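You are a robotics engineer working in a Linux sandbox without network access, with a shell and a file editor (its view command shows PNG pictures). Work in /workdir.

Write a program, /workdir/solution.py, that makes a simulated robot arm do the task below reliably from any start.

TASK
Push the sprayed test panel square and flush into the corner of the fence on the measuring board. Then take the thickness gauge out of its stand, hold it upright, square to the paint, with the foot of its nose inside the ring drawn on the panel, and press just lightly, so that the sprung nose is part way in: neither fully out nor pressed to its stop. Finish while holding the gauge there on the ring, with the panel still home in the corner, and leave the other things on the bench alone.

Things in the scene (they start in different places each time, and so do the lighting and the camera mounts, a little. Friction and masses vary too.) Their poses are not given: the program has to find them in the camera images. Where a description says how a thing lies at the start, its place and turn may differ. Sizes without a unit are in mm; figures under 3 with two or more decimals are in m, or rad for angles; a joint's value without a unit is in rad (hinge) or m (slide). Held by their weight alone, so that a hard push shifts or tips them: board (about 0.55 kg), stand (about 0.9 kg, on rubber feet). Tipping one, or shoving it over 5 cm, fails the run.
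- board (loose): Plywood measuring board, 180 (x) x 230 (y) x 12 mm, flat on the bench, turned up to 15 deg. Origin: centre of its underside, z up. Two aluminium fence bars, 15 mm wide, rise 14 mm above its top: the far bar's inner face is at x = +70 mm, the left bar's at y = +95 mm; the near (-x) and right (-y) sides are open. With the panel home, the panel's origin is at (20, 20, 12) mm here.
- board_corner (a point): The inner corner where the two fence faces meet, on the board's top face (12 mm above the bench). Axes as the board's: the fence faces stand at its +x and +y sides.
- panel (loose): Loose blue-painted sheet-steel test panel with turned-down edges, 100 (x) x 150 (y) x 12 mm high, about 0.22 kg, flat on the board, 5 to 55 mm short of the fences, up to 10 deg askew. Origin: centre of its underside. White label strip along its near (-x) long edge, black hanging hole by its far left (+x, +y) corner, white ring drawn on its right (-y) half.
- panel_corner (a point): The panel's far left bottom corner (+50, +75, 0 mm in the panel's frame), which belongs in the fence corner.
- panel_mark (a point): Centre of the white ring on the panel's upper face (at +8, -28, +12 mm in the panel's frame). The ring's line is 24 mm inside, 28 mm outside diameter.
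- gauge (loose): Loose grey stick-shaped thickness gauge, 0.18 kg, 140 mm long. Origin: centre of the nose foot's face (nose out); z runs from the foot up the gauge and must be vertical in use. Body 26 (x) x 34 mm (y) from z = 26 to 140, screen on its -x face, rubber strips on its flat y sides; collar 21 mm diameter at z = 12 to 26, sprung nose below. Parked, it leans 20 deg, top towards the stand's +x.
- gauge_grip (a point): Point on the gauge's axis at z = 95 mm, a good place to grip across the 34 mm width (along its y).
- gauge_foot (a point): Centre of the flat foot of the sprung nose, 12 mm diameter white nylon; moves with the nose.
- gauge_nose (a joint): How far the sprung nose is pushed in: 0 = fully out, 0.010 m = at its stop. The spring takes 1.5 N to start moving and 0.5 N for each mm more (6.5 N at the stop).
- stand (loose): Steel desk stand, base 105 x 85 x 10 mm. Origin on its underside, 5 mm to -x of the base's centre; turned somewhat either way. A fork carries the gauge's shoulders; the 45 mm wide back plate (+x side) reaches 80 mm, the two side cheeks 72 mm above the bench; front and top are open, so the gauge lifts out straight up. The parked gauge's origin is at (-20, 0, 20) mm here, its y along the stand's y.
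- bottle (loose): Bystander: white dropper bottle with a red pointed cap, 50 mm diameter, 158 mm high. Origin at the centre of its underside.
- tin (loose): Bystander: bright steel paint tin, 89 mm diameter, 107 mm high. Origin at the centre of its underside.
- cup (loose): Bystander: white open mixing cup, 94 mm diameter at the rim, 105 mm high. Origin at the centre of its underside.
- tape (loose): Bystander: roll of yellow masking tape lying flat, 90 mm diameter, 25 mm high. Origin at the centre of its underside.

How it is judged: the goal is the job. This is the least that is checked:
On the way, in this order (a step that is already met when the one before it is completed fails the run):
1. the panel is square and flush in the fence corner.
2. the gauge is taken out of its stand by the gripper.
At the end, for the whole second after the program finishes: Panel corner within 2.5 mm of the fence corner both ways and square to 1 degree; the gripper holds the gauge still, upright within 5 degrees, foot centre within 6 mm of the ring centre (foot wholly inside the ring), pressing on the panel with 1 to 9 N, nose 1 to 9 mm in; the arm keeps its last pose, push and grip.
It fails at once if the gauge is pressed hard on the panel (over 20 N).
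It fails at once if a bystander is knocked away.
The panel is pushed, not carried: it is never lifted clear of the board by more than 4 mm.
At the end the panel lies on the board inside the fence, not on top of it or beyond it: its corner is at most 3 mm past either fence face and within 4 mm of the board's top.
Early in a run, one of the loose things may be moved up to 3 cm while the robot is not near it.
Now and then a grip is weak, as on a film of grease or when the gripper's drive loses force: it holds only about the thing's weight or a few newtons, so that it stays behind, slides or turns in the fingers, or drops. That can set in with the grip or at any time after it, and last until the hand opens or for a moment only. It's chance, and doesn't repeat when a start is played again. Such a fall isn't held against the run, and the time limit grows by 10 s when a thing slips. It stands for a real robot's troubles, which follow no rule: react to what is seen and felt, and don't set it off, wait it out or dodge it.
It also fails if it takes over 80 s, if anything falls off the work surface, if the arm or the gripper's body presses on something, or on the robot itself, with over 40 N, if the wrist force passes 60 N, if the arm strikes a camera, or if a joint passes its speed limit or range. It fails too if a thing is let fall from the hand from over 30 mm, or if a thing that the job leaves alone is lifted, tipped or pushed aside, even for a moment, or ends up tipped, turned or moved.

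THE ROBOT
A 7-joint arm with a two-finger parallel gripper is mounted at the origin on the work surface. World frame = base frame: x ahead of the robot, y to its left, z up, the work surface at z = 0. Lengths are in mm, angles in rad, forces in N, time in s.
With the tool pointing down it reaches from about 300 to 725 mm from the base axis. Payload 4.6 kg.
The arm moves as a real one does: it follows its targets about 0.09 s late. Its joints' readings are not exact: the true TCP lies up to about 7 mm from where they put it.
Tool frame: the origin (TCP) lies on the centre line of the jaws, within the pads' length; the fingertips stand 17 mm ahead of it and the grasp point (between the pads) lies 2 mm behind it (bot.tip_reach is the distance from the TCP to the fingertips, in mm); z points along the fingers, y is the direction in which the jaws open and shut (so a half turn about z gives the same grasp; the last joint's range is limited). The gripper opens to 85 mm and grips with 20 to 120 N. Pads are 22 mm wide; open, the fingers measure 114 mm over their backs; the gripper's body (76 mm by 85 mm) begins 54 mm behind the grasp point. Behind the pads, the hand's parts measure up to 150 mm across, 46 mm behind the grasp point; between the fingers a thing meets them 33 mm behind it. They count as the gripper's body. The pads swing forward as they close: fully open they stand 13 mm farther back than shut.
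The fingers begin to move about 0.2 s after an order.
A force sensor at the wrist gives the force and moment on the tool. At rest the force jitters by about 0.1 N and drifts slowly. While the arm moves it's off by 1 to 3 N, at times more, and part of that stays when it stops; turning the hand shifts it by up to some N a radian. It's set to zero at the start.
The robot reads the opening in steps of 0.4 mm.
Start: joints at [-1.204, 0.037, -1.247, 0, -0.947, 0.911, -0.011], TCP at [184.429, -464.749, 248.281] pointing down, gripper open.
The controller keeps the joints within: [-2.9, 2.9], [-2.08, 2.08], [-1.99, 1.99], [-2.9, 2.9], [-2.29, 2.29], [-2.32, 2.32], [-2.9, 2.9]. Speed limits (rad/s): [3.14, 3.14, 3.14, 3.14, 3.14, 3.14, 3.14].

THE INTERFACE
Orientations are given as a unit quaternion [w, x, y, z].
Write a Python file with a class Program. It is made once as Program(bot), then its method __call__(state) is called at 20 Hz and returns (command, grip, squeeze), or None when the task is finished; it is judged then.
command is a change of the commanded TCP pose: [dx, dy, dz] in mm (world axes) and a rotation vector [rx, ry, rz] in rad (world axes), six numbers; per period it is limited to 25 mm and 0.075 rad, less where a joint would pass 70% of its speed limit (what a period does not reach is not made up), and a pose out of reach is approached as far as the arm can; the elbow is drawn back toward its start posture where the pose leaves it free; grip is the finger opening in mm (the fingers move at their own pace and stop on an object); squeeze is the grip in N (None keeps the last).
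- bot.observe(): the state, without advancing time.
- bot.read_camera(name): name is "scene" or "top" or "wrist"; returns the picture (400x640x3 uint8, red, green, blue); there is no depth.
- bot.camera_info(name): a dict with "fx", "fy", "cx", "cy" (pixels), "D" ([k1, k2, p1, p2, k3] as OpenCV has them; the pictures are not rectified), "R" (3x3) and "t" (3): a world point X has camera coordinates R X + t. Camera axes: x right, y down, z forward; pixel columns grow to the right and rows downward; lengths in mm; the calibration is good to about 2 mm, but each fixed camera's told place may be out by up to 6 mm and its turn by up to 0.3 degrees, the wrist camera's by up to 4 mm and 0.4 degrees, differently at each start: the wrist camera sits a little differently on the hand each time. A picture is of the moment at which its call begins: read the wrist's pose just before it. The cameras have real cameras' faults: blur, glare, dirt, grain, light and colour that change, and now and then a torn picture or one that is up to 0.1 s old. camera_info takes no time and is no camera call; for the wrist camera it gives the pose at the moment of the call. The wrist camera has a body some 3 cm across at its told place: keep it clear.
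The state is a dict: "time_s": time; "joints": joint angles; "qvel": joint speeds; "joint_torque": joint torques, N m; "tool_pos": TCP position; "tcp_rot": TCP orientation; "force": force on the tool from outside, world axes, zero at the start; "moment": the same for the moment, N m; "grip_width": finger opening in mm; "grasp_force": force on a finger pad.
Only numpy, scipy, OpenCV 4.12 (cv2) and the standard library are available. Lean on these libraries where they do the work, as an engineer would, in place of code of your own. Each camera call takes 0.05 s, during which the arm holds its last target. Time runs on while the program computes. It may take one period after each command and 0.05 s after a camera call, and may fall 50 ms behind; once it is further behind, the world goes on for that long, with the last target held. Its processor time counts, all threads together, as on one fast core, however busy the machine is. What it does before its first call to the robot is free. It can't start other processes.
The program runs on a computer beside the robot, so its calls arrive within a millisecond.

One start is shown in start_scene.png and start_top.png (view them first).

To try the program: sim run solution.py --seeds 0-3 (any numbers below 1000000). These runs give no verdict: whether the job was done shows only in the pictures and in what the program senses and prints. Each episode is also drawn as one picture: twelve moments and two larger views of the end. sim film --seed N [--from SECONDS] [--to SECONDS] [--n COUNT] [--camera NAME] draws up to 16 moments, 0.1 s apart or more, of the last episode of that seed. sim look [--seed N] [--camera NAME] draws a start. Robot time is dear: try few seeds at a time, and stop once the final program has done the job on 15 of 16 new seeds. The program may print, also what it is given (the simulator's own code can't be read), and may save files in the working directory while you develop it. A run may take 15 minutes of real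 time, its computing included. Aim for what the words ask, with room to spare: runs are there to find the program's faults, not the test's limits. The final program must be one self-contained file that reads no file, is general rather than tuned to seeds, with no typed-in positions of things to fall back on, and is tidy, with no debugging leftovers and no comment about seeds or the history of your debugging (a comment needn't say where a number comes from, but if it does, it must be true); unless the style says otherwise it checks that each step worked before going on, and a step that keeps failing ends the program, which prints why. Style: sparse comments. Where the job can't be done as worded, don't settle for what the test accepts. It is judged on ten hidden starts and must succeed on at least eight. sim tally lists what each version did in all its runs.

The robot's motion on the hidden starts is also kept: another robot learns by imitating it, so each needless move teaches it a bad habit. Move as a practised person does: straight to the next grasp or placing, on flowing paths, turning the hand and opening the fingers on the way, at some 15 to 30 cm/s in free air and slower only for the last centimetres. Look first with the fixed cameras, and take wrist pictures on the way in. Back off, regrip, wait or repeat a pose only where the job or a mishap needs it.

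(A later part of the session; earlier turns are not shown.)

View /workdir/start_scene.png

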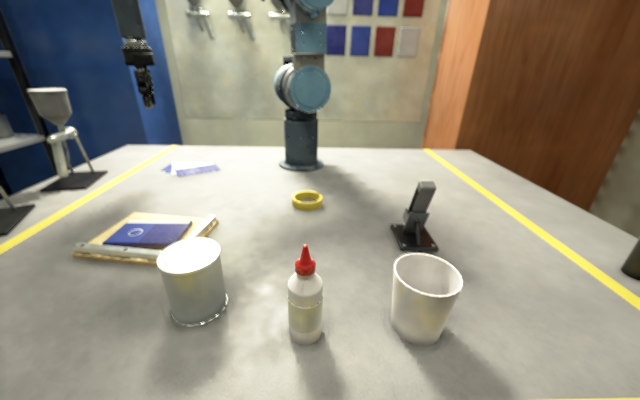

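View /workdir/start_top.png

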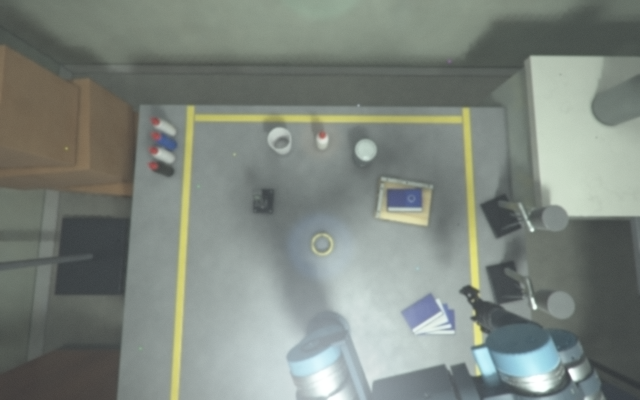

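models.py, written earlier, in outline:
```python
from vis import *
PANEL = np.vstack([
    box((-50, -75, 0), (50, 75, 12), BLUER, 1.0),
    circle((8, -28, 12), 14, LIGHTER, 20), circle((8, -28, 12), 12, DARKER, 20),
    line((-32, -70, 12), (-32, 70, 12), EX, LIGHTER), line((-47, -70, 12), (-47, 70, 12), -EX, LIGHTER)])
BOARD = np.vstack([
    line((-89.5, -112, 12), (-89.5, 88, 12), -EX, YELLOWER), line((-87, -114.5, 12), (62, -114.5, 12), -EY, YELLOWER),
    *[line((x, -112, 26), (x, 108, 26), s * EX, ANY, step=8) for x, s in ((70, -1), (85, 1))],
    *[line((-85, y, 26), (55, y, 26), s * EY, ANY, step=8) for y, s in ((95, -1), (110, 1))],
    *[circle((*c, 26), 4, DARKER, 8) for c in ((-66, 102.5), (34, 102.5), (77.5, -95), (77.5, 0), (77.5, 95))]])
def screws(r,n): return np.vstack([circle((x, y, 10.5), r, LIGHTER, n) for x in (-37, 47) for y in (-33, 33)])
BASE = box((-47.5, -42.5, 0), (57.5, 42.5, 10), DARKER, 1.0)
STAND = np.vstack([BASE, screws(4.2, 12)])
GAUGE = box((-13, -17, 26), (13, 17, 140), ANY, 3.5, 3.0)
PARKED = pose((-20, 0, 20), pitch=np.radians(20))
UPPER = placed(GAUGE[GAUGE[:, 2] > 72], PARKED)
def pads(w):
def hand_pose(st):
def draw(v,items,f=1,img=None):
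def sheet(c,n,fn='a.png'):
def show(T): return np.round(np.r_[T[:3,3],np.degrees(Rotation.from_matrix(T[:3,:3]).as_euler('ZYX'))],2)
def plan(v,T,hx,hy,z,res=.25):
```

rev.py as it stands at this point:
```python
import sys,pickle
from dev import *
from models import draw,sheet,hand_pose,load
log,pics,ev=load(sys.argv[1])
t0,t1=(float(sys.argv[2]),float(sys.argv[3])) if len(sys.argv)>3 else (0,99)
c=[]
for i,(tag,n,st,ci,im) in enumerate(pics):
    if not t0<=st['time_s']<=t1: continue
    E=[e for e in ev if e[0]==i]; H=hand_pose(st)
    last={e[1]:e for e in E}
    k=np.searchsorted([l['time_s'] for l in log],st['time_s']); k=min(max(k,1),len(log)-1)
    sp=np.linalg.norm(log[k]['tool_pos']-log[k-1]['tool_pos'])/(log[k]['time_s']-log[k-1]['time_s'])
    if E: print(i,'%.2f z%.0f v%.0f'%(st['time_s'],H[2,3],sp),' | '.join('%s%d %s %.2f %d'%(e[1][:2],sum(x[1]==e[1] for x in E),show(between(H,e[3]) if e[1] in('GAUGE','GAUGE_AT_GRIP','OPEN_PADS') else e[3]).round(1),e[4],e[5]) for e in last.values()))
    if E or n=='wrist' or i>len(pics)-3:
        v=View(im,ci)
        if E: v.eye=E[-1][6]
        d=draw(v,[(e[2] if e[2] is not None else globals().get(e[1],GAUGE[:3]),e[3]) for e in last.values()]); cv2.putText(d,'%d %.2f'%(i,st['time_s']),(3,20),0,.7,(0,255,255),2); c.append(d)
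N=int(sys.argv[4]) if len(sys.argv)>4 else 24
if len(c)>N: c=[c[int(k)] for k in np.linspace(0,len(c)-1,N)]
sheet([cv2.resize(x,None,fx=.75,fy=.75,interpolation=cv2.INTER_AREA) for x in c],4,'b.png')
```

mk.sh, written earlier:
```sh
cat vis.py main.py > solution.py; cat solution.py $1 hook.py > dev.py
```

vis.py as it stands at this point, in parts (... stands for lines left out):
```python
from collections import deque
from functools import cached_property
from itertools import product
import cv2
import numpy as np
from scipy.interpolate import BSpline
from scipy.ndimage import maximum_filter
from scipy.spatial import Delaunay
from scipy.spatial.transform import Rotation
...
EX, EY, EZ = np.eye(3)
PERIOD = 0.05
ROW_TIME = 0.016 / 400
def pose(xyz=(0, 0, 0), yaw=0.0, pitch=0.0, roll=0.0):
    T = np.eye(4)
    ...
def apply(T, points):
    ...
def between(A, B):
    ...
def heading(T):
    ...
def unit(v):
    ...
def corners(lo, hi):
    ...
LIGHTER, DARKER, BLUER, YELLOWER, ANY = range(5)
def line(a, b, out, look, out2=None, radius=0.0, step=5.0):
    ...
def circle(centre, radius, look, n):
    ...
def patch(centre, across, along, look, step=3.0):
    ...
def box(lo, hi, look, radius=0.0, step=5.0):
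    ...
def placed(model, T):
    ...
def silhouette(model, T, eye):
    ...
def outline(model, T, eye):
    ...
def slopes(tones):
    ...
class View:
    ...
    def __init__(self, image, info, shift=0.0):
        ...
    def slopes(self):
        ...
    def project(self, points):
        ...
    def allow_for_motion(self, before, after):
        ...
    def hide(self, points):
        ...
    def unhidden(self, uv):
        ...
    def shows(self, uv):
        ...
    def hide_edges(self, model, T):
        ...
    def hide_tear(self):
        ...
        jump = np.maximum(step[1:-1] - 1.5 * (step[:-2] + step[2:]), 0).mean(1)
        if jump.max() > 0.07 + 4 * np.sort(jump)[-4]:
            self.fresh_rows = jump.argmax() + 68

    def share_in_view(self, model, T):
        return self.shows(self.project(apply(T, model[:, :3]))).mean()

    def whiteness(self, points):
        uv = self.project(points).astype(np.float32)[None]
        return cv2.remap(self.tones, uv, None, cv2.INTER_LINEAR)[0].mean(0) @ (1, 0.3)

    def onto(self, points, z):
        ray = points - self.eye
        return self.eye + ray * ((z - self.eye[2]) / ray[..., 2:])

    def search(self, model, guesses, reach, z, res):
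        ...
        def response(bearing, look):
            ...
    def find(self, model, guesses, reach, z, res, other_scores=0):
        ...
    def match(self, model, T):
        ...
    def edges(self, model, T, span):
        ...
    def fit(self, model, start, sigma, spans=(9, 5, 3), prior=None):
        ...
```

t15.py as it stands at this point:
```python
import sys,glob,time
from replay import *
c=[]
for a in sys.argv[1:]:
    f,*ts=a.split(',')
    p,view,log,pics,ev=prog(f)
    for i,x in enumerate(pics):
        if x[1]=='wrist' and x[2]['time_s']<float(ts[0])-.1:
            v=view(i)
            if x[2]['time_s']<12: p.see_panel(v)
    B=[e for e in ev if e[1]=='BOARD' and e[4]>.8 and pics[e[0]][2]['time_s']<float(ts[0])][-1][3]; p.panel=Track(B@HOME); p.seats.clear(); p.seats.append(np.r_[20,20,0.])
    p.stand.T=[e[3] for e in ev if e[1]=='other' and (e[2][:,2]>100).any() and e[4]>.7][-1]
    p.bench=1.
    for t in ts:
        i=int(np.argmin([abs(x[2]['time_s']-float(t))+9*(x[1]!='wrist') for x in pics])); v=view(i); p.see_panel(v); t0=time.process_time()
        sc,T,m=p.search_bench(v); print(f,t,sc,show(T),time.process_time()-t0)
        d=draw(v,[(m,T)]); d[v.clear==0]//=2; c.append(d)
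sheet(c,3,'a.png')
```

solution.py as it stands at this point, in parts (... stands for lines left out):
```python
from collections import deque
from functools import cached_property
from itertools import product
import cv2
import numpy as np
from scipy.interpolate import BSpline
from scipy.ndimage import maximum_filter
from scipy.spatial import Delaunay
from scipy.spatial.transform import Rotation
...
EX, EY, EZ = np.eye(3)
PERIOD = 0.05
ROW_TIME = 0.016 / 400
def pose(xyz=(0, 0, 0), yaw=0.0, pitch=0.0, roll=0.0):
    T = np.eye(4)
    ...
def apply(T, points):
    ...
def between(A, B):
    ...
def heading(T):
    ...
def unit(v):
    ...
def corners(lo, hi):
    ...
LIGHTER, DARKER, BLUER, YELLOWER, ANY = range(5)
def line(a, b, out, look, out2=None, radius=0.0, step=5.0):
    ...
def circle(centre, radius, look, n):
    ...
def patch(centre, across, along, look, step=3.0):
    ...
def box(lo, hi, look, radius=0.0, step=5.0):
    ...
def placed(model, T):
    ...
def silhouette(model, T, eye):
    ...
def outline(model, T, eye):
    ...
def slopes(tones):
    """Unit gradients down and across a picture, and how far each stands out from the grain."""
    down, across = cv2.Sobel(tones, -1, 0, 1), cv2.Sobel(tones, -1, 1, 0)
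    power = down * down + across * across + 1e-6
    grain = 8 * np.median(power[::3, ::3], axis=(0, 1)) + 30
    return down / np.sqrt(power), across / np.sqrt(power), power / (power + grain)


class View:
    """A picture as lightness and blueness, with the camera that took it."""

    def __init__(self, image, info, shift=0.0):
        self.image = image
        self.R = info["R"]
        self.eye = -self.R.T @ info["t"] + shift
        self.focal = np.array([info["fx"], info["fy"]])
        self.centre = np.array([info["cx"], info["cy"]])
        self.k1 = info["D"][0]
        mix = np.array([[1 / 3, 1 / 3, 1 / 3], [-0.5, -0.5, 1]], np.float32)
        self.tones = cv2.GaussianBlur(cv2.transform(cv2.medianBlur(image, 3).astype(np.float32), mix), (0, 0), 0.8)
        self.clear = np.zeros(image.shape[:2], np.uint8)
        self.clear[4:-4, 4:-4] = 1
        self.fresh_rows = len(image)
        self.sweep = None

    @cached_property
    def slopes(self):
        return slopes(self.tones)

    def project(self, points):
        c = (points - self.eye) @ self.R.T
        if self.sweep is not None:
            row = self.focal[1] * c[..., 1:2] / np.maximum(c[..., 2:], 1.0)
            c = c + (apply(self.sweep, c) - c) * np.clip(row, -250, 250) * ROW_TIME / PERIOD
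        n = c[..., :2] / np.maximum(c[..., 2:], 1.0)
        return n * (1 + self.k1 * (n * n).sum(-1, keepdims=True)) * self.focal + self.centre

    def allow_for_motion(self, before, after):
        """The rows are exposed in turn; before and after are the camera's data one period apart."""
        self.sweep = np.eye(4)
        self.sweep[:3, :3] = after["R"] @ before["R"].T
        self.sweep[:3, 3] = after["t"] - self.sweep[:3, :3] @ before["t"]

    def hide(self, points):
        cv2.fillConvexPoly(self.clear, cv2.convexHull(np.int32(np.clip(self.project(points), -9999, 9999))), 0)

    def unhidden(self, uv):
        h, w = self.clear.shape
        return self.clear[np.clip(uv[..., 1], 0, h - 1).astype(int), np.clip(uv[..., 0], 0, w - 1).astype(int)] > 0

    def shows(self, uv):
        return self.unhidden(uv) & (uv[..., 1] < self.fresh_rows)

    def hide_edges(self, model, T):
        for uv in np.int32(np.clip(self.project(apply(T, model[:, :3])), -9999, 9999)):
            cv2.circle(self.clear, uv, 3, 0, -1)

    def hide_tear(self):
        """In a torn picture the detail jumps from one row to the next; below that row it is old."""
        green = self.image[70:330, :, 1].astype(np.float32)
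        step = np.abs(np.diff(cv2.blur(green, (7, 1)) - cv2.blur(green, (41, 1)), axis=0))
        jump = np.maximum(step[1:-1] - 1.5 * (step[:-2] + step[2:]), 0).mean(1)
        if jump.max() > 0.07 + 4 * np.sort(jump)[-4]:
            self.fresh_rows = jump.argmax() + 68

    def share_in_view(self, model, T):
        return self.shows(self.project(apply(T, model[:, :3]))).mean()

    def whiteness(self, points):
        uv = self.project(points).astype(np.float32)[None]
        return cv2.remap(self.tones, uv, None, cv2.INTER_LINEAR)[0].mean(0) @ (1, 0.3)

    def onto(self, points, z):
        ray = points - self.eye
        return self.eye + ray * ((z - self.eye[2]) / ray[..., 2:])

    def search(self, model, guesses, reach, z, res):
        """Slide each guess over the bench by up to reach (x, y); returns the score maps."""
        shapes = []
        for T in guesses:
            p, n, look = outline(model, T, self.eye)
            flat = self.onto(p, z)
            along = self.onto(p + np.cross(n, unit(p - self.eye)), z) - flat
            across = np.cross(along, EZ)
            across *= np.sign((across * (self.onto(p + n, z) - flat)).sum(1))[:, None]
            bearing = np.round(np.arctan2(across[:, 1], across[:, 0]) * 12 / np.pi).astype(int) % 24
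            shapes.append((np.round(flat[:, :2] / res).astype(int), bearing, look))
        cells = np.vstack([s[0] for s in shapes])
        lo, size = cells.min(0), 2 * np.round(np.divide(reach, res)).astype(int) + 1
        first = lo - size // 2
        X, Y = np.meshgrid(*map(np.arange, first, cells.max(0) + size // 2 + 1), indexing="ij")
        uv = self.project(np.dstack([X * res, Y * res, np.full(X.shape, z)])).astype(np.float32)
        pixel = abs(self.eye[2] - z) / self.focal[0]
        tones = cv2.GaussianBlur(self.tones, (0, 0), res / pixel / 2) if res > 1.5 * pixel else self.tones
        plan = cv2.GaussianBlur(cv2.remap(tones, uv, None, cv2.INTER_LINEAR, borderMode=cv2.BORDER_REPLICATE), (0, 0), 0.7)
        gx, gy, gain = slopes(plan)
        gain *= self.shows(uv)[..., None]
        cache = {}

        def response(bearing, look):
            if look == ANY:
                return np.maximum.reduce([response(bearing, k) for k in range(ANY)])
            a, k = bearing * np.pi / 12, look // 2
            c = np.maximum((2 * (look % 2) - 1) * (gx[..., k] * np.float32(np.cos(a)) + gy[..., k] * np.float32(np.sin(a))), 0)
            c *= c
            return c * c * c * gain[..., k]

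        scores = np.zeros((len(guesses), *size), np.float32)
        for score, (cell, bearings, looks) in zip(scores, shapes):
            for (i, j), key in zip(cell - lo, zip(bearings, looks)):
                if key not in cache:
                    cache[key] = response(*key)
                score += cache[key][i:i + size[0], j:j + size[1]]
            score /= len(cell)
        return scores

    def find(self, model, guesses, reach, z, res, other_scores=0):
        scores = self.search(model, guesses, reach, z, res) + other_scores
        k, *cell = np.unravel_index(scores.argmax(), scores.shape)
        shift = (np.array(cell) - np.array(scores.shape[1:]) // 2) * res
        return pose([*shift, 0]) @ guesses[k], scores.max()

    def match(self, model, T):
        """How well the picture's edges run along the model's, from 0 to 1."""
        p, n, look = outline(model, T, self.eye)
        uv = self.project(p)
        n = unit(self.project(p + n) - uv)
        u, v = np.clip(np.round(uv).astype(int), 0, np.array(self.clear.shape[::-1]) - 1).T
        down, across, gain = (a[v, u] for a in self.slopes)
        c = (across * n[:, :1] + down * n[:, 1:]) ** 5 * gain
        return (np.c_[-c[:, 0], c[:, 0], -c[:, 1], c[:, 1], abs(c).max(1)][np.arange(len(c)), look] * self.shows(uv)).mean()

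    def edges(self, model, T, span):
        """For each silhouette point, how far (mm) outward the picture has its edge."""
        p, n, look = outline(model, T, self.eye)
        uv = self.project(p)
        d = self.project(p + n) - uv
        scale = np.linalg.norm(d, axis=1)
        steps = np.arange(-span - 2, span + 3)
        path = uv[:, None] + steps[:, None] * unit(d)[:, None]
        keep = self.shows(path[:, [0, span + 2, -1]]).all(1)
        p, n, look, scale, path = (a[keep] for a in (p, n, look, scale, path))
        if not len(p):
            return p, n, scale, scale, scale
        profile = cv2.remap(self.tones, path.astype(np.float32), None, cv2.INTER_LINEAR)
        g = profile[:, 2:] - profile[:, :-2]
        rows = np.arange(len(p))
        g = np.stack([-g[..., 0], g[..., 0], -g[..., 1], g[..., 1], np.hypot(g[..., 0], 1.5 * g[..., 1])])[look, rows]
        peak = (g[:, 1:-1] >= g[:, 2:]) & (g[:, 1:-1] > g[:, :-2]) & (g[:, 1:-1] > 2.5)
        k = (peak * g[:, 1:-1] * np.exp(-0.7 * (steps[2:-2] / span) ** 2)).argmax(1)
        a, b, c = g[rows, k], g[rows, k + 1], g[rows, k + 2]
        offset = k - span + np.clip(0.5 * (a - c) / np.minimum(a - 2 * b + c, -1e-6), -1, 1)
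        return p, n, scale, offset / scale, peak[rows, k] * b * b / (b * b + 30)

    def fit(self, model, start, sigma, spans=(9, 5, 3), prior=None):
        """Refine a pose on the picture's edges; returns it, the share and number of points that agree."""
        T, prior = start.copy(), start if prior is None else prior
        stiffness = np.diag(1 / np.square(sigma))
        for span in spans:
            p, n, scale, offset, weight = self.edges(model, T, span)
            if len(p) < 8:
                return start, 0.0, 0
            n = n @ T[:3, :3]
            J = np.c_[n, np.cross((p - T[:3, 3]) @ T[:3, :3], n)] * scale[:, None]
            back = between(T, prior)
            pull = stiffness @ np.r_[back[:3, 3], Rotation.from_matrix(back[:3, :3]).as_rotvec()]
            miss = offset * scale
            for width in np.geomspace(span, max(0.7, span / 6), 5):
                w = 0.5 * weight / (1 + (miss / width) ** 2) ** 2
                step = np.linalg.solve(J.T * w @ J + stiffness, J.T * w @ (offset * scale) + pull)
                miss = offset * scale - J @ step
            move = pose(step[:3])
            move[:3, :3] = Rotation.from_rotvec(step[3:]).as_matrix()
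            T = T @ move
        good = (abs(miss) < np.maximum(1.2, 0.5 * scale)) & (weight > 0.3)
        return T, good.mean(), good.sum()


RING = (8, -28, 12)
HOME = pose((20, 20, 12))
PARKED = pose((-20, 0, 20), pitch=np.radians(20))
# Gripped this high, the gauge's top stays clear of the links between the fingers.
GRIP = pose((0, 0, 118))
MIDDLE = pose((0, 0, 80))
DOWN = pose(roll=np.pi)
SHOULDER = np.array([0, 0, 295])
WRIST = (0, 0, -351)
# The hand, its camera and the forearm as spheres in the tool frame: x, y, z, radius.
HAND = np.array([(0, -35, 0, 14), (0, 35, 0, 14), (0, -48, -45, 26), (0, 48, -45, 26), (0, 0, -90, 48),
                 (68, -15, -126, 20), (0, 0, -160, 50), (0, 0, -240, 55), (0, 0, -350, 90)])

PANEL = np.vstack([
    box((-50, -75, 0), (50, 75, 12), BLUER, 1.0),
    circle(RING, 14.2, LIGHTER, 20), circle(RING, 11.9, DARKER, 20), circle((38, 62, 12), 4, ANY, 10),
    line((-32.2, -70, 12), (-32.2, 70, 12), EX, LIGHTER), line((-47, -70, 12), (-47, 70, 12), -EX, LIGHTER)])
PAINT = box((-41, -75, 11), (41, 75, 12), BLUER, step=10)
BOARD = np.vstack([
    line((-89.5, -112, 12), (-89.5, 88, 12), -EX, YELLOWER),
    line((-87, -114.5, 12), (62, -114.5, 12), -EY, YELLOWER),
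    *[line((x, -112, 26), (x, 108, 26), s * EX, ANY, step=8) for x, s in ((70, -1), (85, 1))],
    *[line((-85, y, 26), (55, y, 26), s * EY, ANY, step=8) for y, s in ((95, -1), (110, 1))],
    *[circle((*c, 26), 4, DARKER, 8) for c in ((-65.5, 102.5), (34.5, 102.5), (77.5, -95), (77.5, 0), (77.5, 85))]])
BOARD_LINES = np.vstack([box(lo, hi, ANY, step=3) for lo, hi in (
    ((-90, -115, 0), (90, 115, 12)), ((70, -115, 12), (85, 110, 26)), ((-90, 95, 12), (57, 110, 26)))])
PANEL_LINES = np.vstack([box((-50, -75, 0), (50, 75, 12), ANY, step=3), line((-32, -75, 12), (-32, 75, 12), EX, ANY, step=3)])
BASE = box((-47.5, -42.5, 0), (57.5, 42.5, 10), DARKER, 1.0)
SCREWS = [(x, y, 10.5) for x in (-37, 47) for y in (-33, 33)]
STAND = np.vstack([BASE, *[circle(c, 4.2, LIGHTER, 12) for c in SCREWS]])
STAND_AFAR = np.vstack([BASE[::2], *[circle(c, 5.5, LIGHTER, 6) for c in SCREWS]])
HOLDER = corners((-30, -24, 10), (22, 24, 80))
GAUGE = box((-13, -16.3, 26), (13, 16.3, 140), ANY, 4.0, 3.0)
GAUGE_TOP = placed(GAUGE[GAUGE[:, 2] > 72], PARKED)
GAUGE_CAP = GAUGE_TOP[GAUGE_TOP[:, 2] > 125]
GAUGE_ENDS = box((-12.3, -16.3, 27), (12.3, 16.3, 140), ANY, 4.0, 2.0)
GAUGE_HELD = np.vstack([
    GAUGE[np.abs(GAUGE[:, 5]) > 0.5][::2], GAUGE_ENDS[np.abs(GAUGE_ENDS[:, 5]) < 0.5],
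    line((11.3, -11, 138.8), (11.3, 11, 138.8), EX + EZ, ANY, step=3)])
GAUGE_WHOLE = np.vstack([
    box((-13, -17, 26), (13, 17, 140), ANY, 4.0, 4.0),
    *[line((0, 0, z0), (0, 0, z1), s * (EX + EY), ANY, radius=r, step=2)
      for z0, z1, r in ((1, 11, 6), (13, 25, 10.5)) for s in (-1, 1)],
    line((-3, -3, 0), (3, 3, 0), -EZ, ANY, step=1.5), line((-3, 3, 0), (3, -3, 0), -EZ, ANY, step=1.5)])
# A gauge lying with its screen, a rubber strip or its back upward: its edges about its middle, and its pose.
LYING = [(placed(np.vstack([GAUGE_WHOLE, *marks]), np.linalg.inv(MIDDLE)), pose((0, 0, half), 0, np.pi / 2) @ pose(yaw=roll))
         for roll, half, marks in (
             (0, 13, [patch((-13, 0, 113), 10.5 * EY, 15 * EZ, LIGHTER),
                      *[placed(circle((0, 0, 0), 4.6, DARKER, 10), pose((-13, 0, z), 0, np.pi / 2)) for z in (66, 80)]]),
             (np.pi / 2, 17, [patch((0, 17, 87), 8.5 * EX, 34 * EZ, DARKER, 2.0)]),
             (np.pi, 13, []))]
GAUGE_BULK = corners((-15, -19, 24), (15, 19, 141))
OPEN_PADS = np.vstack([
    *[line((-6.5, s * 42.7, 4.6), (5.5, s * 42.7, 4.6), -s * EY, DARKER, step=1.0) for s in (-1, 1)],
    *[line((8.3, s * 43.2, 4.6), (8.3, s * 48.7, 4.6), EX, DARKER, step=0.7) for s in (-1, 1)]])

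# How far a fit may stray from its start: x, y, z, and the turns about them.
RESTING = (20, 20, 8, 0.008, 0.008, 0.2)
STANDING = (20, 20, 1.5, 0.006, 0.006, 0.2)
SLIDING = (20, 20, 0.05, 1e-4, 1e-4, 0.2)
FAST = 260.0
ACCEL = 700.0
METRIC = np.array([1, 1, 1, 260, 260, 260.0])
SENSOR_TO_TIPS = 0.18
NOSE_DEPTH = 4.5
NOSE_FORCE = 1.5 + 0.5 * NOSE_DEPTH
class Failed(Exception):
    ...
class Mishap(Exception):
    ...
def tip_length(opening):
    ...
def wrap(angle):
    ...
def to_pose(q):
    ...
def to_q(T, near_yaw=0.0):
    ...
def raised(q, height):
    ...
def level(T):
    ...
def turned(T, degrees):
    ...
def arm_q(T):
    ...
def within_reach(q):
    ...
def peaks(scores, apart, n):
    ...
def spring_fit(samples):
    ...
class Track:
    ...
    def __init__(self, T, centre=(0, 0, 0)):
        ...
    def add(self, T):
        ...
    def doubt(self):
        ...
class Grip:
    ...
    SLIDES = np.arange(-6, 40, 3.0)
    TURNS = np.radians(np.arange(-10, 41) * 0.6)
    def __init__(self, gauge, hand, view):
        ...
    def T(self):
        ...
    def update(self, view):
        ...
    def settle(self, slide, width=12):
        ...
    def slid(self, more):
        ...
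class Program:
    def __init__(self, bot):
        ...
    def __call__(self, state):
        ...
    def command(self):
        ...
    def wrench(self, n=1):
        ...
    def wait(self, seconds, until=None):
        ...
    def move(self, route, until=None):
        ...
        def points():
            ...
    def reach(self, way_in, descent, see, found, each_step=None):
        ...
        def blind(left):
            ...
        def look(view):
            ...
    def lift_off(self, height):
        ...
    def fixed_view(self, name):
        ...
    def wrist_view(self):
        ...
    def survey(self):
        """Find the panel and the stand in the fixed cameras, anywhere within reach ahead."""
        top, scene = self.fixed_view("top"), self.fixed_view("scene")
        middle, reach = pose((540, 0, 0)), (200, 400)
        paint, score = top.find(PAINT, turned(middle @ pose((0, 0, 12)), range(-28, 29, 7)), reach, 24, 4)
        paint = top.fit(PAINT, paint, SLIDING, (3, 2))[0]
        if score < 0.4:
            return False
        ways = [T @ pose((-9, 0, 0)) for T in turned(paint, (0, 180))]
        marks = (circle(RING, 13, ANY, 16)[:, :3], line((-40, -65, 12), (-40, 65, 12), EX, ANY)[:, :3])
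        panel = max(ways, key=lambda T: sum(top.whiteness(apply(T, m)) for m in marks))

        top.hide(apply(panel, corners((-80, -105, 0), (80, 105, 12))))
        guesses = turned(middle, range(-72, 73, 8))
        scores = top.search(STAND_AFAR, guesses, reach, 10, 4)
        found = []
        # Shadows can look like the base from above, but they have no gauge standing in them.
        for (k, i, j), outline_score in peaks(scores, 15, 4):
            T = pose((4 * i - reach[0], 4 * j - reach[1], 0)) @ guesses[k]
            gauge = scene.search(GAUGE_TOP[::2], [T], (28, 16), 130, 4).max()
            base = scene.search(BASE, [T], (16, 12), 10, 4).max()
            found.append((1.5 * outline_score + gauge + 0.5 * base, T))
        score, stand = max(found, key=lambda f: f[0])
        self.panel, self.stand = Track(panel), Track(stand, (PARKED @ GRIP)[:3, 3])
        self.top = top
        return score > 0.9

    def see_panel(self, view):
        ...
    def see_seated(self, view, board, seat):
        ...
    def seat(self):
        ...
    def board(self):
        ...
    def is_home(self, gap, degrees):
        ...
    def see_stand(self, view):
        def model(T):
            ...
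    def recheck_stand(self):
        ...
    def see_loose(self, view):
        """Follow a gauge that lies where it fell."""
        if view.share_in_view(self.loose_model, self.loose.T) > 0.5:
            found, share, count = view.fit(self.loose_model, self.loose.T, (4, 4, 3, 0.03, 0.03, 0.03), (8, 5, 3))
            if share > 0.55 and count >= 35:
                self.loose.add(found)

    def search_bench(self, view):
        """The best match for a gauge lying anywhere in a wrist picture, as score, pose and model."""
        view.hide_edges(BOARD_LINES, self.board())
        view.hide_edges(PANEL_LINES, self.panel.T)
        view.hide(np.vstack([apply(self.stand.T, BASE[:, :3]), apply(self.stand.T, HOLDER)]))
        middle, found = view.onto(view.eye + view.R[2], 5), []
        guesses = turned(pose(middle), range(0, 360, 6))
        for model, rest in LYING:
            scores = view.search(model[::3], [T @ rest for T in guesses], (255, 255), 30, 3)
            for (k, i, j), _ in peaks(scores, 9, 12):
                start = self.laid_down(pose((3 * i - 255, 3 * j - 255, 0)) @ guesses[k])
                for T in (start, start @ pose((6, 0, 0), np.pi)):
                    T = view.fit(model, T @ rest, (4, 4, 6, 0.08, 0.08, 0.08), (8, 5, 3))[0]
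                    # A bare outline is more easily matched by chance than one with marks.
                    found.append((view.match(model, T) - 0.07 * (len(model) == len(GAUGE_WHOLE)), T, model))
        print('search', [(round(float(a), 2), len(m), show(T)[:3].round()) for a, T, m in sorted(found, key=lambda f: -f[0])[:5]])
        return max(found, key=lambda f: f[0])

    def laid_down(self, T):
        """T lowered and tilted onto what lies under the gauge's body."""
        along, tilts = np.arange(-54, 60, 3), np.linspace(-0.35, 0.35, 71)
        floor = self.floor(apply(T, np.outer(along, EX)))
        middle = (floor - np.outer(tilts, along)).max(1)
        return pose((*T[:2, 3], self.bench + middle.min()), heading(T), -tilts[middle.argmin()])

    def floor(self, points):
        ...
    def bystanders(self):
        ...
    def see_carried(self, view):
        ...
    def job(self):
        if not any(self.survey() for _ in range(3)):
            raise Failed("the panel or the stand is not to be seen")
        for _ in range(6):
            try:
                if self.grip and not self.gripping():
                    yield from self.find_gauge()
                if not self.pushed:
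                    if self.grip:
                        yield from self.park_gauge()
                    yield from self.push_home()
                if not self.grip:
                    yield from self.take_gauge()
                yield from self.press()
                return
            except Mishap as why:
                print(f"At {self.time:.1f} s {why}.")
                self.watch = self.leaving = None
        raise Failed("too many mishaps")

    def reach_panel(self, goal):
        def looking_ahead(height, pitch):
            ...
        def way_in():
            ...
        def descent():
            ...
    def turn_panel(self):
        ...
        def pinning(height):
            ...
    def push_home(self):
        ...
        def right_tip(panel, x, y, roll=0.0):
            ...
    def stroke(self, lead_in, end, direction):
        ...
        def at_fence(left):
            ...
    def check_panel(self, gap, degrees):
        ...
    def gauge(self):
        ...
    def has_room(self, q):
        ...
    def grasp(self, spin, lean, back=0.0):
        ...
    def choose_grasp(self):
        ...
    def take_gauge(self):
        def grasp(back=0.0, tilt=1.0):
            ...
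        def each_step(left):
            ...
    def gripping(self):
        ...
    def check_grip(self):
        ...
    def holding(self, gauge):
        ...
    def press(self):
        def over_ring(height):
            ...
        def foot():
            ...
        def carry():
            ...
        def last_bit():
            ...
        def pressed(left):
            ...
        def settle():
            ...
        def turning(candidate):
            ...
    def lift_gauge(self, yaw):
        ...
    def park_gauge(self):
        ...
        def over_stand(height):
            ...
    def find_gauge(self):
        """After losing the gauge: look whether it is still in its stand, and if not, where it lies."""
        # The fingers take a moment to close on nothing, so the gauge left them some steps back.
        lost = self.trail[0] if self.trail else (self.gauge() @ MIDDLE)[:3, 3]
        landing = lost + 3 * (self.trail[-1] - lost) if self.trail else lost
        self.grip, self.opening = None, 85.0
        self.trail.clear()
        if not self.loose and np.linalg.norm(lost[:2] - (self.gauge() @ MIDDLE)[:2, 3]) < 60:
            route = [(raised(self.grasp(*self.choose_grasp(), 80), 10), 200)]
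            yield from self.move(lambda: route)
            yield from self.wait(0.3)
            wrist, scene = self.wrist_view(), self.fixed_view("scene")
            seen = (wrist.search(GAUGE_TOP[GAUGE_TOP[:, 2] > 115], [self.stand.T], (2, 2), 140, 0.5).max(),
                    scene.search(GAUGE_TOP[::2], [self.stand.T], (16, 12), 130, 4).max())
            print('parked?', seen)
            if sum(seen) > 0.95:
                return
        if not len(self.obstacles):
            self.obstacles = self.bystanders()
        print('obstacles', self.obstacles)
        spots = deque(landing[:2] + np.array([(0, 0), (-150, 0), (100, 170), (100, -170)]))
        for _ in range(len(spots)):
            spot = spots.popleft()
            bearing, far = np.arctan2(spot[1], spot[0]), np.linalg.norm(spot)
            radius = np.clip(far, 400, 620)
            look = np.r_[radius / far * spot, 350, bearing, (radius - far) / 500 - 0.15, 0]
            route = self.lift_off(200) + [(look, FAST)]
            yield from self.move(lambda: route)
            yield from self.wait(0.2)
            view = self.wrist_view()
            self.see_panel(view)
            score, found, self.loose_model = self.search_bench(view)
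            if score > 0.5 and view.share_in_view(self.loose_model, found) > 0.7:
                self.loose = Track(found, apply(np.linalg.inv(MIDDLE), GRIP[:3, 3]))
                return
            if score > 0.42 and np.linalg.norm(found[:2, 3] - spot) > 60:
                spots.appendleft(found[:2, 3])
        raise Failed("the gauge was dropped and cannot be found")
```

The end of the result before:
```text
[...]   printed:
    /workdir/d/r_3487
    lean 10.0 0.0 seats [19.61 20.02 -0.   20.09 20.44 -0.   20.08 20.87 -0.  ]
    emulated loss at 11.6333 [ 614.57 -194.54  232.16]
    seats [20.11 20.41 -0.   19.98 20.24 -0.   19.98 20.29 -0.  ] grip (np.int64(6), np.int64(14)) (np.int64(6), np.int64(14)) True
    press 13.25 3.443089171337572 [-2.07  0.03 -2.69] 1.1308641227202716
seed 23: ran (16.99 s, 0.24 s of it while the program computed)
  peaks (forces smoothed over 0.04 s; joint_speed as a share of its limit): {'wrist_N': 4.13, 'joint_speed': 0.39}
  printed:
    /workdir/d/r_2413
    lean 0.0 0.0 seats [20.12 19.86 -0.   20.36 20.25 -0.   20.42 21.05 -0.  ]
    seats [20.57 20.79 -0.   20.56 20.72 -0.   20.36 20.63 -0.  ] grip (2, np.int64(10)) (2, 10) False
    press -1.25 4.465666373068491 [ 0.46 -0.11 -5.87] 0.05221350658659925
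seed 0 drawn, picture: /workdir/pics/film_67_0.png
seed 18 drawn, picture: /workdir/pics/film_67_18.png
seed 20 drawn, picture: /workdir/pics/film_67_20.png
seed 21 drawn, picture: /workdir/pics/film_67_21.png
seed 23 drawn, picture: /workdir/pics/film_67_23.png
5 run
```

```bash
cd /workdir && python - <<'EOF'
from models import *
c=[]
def add(n,ts):
    log,pics,ev=load(n)
    for t in ts:
        i=len(pics)+t if t<0 else int(np.argmin([abs(x[2]['time_s']-t) for x in pics])); x=pics[i]
        E=[e for e in ev if e[0]==i and e[1]=='other']; v=View(x[4],x[3])
        if E: v.eye=E[-1][6]
        im=draw(v,[(e[2],e[3]) for e in E[-1:] if len(E)<9]); cv2.putText(im,'%s %.2f'%(n,x[2]['time_s']),(3,20),0,.7,(0,255,255),2); c.append(cv2.resize(im,None,fx=.75,fy=.75))
add('3242',(13.5,15,-2,-1)); add('1656',(15.3,18,20.5,-1)); add('3983',(15.3,19,-2,-1)); add('3487',(11.5,12.5,-2,-1))
sheet(c,4,'a.png')
EOF
python rev.py 1656 15.8 22 16 | cut -c1-100 | head -30
```

View /workdir/a.png

```text
58 16.40 z350 v3 ot74 [ 681.1 -357.4   25.    91.6  -80.5  177. ] 0.10 7 | BO1 [ 593.5 -283.9    4. 
59 18.60 z243 v110 ot1 [ 536.8 -335.5   29.4    1.3    4.9   90.3] 0.39 69
61 18.90 z215 v87 ot1 [ 538.7 -335.2   33.3    0.9   12.7   90. ] 0.33 60
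62 19.05 z201 v93 ot1 [ 539.3 -336.    31.6    0.1    9.7   89.8] 0.37 69
63 19.20 z186 v91 ot1 [ 538.9 -336.    33.    -0.1   10.    89.9] 0.34 64
64 19.35 z171 v91 ot1 [ 538.  -335.9   35.     1.2   10.2   90.1] 0.31 59
65 19.50 z155 v94 ot1 [ 537.8 -336.4   34.9    1.2    9.5   90.2] 0.30 57
66 19.65 z139 v98 ot1 [ 537.6 -336.6   34.5    1.     8.8   90.4] 0.31 59
67 19.80 z124 v77 ot1 [ 537.6 -336.7   34.     0.8    8.6   90.7] 0.33 58
68 19.95 z111 v99 ot1 [ 537.5 -336.2   34.7    0.9    8.9   90.3] 0.25 42
69 20.10 z112 v69 ot1 [ 537.4 -336.5   33.5    0.9    8.1   90.5] 0.30 51
70 20.25 z132 v140 ot1 [ 537.6 -333.9   33.2    0.6    8.6   90.3] 0.33 57
71 20.40 z148 v54 ot1 [ 537.6 -334.2   34.6    1.     8.9   90.5] 0.28 32
72 20.55 z150 v2 ot1 [ 537.6 -333.5   33.6    1.     8.9   90.4] 0.33 58
73 20.70 z149 v3 ot1 [ 537.6 -333.8   33.4    0.9    8.9   90.3] 0.31 55
74 20.85 z149 v2 ot1 [ 537.6 -333.5   33.6    0.9    8.9   90.4] 0.31 56
75 21.00 z149 v2 ot1 [ 537.6 -333.7   33.5    0.9    8.9   90.3] 0.34 60
76 21.15 z149 v1 ot1 [ 537.6 -333.7   33.4    0.9    8.9   90.4] 0.31 55
77 21.30 z149 v1 ot1 [ 537.5 -333.4   33.4    0.9    8.9   90.4] 0.33 58
78 21.45 z150 v1 ot1 [ 537.5 -333.4   33.5    1.     8.9   90.4] 0.33 58
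79 21.60 z150 v1 ot1 [ 537.5 -333.4   33.3    0.9    8.9   90.4] 0.31 55
```

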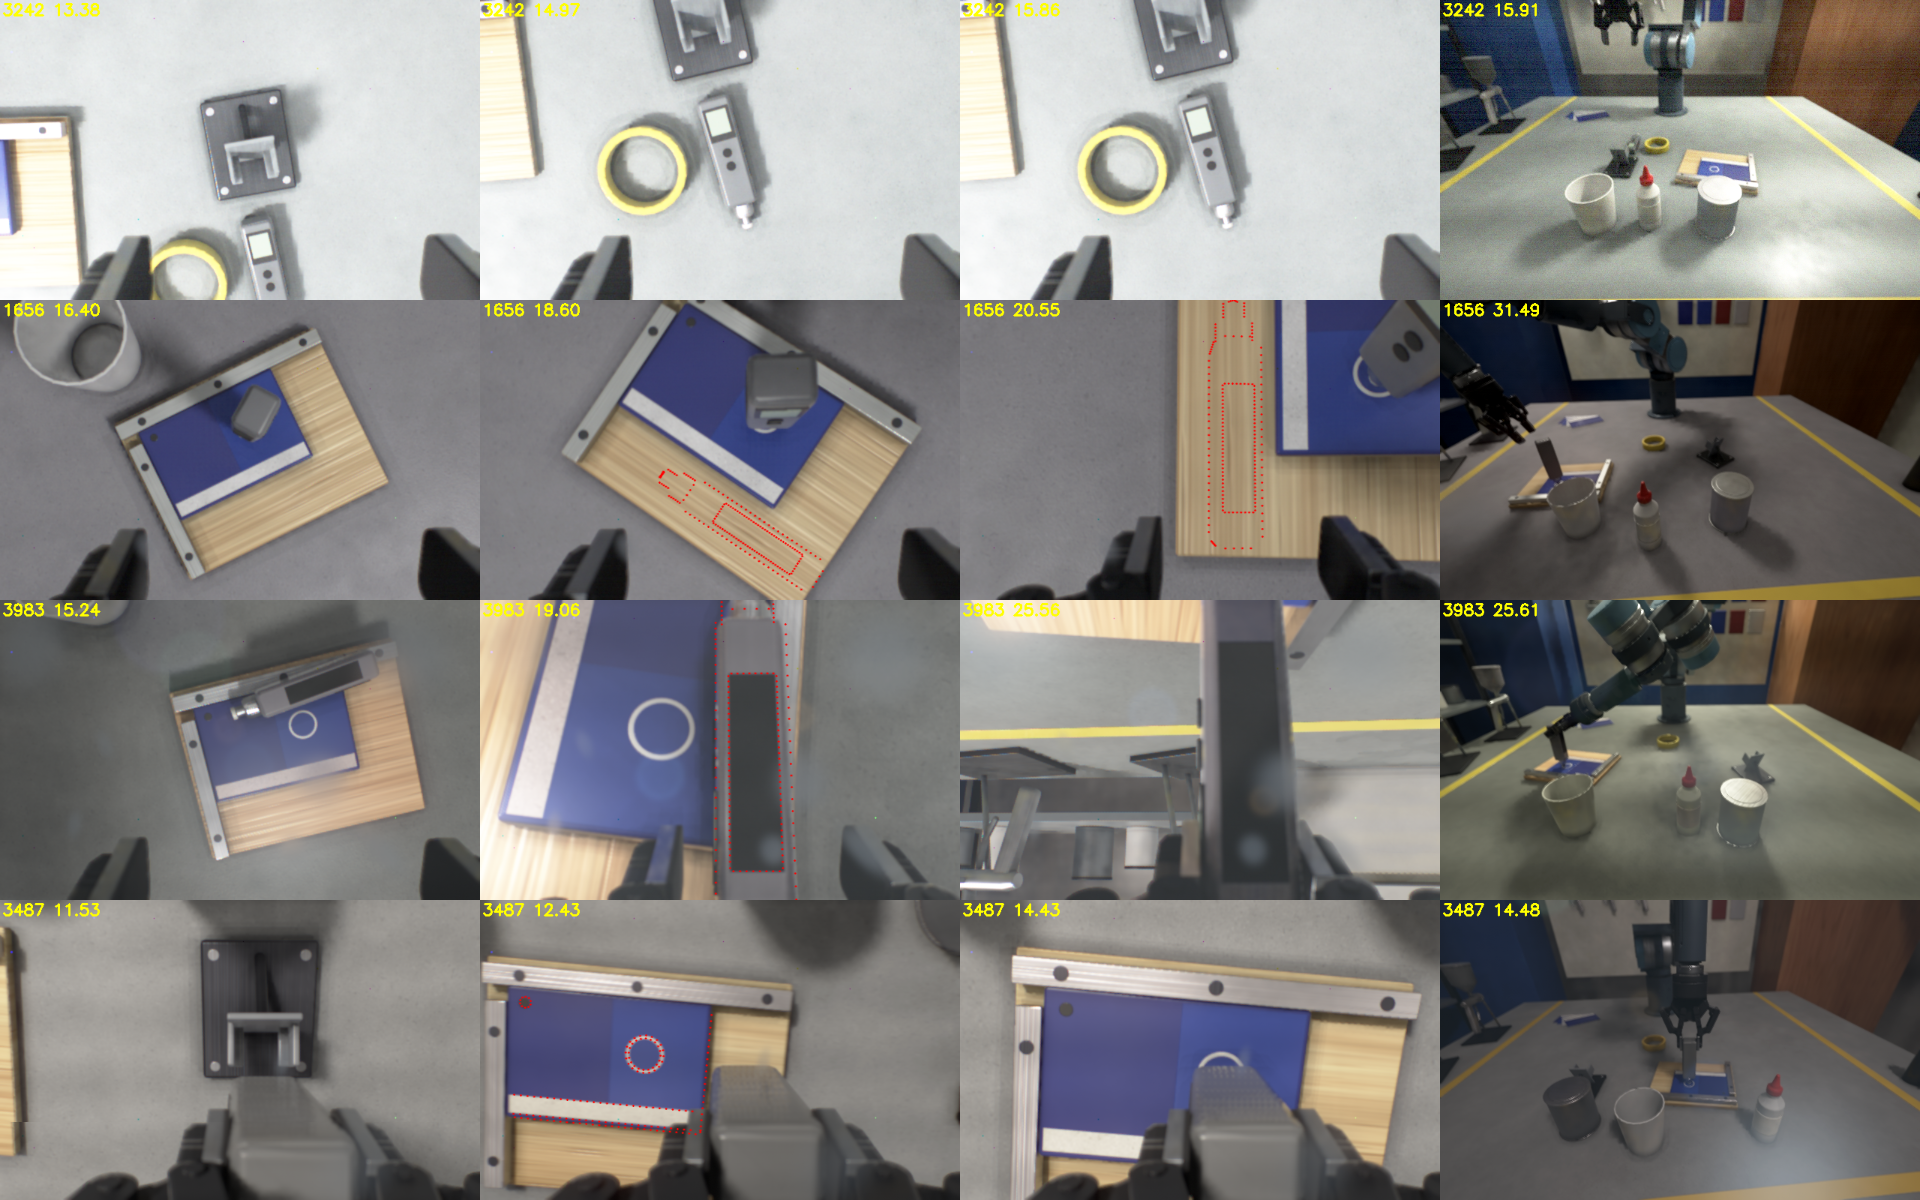

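```bash
cd /workdir && python - <<'EOF'
s=open('vis.py').read()
def rep(a,b,n=1):
    global s
    assert s.count(a)==n,(a,s.count(a))
    s=s.replace(a,b)
rep('''    def whiteness(self, points):
        uv = self.project(points).astype(np.float32)[None]
        return cv2.remap(self.tones, uv, None, cv2.INTER_LINEAR)[0].mean(0) @ (1, 0.3)
''','''    def tone(self, points):
        uv = self.project(points).astype(np.float32)[None]
        return cv2.remap(self.tones, uv, None, cv2.INTER_LINEAR)[0].mean(0)
''')
open('vis.py','w').write(s)
s=open('main.py').read()
rep("top.whiteness(apply(T, m))","top.tone(apply(T, m)) @ (1, 0.3)")
rep('''GAUGE_WHOLE = np.vstack([
    box((-13, -17, 26), (13, 17, 140), ANY, 4.0, 4.0),
''','''GAUGE_BODY = box((-13, -17, 26), (13, 17, 140), ANY, 4.0, 4.0)
GAUGE_WHOLE = np.vstack([
    GAUGE_BODY,
''')
rep("GAUGE_BULK =","ON_ITS_FOOT = placed(GAUGE_BODY, np.linalg.inv(MIDDLE))\nGAUGE_BULK =")
i,j=s.index("    def search_bench"),s.index("    def laid_down")
s=s[:i]+'''    def search_bench(self, view, lost):
        """The best match in a wrist picture for a gauge lying anywhere or standing where it was lost: score, pose, model."""
        def add(model, T, handicap):
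            tint = abs(view.tone(apply(T, np.outer(range(-45, 56, 10), EZ)))[1] - grey)
            found.append((view.match(model, T) - handicap - max(tint - 12, 0) / 80, T, model))

        view.hide_edges(BOARD_LINES, self.board())
        view.hide_edges(PANEL_LINES, self.panel.T)
        view.hide(np.vstack([apply(self.stand.T, BASE[:, :3]), apply(self.stand.T, HOLDER)]))
        found, grey = [], np.median(view.tones[::4, ::4, 1])
        guesses = turned(pose(view.onto(view.eye + view.R[2], 5)), range(0, 360, 6))
        for model, rest in LYING:
            scores = view.search(model[::3], [T @ rest for T in guesses], (255, 255), 30, 3)
            for (k, i, j), _ in peaks(scores, 9, 12):
                start = self.laid_down(pose((3 * i - 255, 3 * j - 255, 0)) @ guesses[k])
                for T in (start, start @ pose((6, 0, 0), np.pi)):
                    # A bare outline is more easily matched by chance than one with marks.
                    add(model, view.fit(model, T @ rest, (4, 4, 6, 0.08, 0.08, 0.08), (8, 5, 3))[0],
                        0.07 * (len(model) == len(GAUGE_WHOLE)))
        T = pose((*lost[:2], self.bench + self.floor(lost[None])[0])) @ MIDDLE
        for reach in (40, 10):
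            T, _ = view.find(ON_ITS_FOOT, turned(pose(T[:3, 3]), range(-90, 90, 6)), (reach, reach), T[2, 3] + 55, 2)
        add(ON_ITS_FOOT, view.fit(ON_ITS_FOOT, T, (4, 4, 1, 0.01, 0.01, 0.1), (8, 5, 3))[0], 0.1)
        print('search', [(round(float(a), 2), len(m), show(T)[:3].round()) for a, T, m in sorted(found, key=lambda f: -f[0])[:4]], found[-1][0])
        return max(found, key=lambda f: f[0])

'''+s[j:]
rep("self.search_bench(view)","self.search_bench(view, lost)")
rep('''                if self.grip and not self.gripping():
''','''                if (not self.gripping()) if self.grip else (self.loose and not self.loose.sure):
''')
open('main.py','w').write(s)
s=open('t15.py').read()
s=s.replace("p.search_bench(v)","p.search_bench(v,[x for x in log if x['time_s']>12 or x['grip_width']<35 if 30<x['grip_width']<35][-1]['tool_pos'] if f!='1656' else np.array([619.,-293,90]))")
open('t15.py','w').write(s)
EOF
sh mk.sh x_drop.py;python t15.py 1656,16.4 3983,15.24 3242,13.38,14.97 4922,15.3; cp a.png b.png
python - <<'EOF'
from models import *
c=[]
for n,(u,v) in (('3983',(160,215)),('3487',(332,240))):
    log,pics,ev=load(n); im=pics[-1][4][v-60:v+30,u-45:u+45,::-1]; c.append(cv2.convertScaleAbs(cv2.resize(im,None,fx=7,fy=7,interpolation=cv2.INTER_CUBIC),alpha=1.6))
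sheet(c,2)
EOF
```

View /workdir/b.png

View /workdir/a.png

```text
search [(0.76, 144, array([ 621., -294.,  105.])), (0.31, 178, array([ 576., -285.,   38.])), (0.31, 232, array([ 566., -306.,   39.])), (0.3, 232, array([ 566., -311.,   38.]))] 0.7584088706555828
1656 16.4 0.7584088706555828 [ 620.83 -293.98  104.92   37.46   -0.43   -0.47] 0.871150912
search [(0.51, 262, array([ 573., -360.,   42.])), (0.51, 262, array([ 573., -358.,   42.])), (0.45, 178, array([ 570., -356.,   38.])), (0.4, 178, array([ 579., -326.,   38.]))] 0.3456879661954325
3983 15.24 0.5119551553806628 [ 572.74 -360.14   42.36  174.06    0.67   91.78] 0.8317744860000005
search [(0.5, 262, array([ 430., -152.,   18.])), (0.5, 232, array([ 407., -131.,   15.])), (0.49, 262, array([ 425., -152.,   19.])), (0.44, 232, array([ 395., -128.,   17.]))] 0.38539270766596867
3242 13.38 0.5030628018423292 [ 430.31 -152.35   18.21  -89.84    1.87   90.16] 0.9056275960000004
search [(0.65, 232, array([ 408., -127.,   13.])), (0.59, 262, array([ 420., -152.,   19.])), (0.56, 232, array([ 391., -128.,   11.])), (0.55, 178, array([ 397., -133.,   13.]))] 0.06281646905334903
3242 14.97 0.6516261221727725 [ 408.36 -126.51   12.95 -174.75   88.85 -170.48] 0.8912009390000009
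search [(0.76, 262, array([580., 103.,  14.])), (0.66, 262, array([583., 111.,  14.])), (0.56, 262, array([596.,  84.,  17.])), (0.56, 144, array([585., 179.,  81.]))] 0.56176824651351
4922 15.3 0.7574223605554267 [579.92 103.2   14.15 160.69   1.39  87.61] 0.9357215459999999
```

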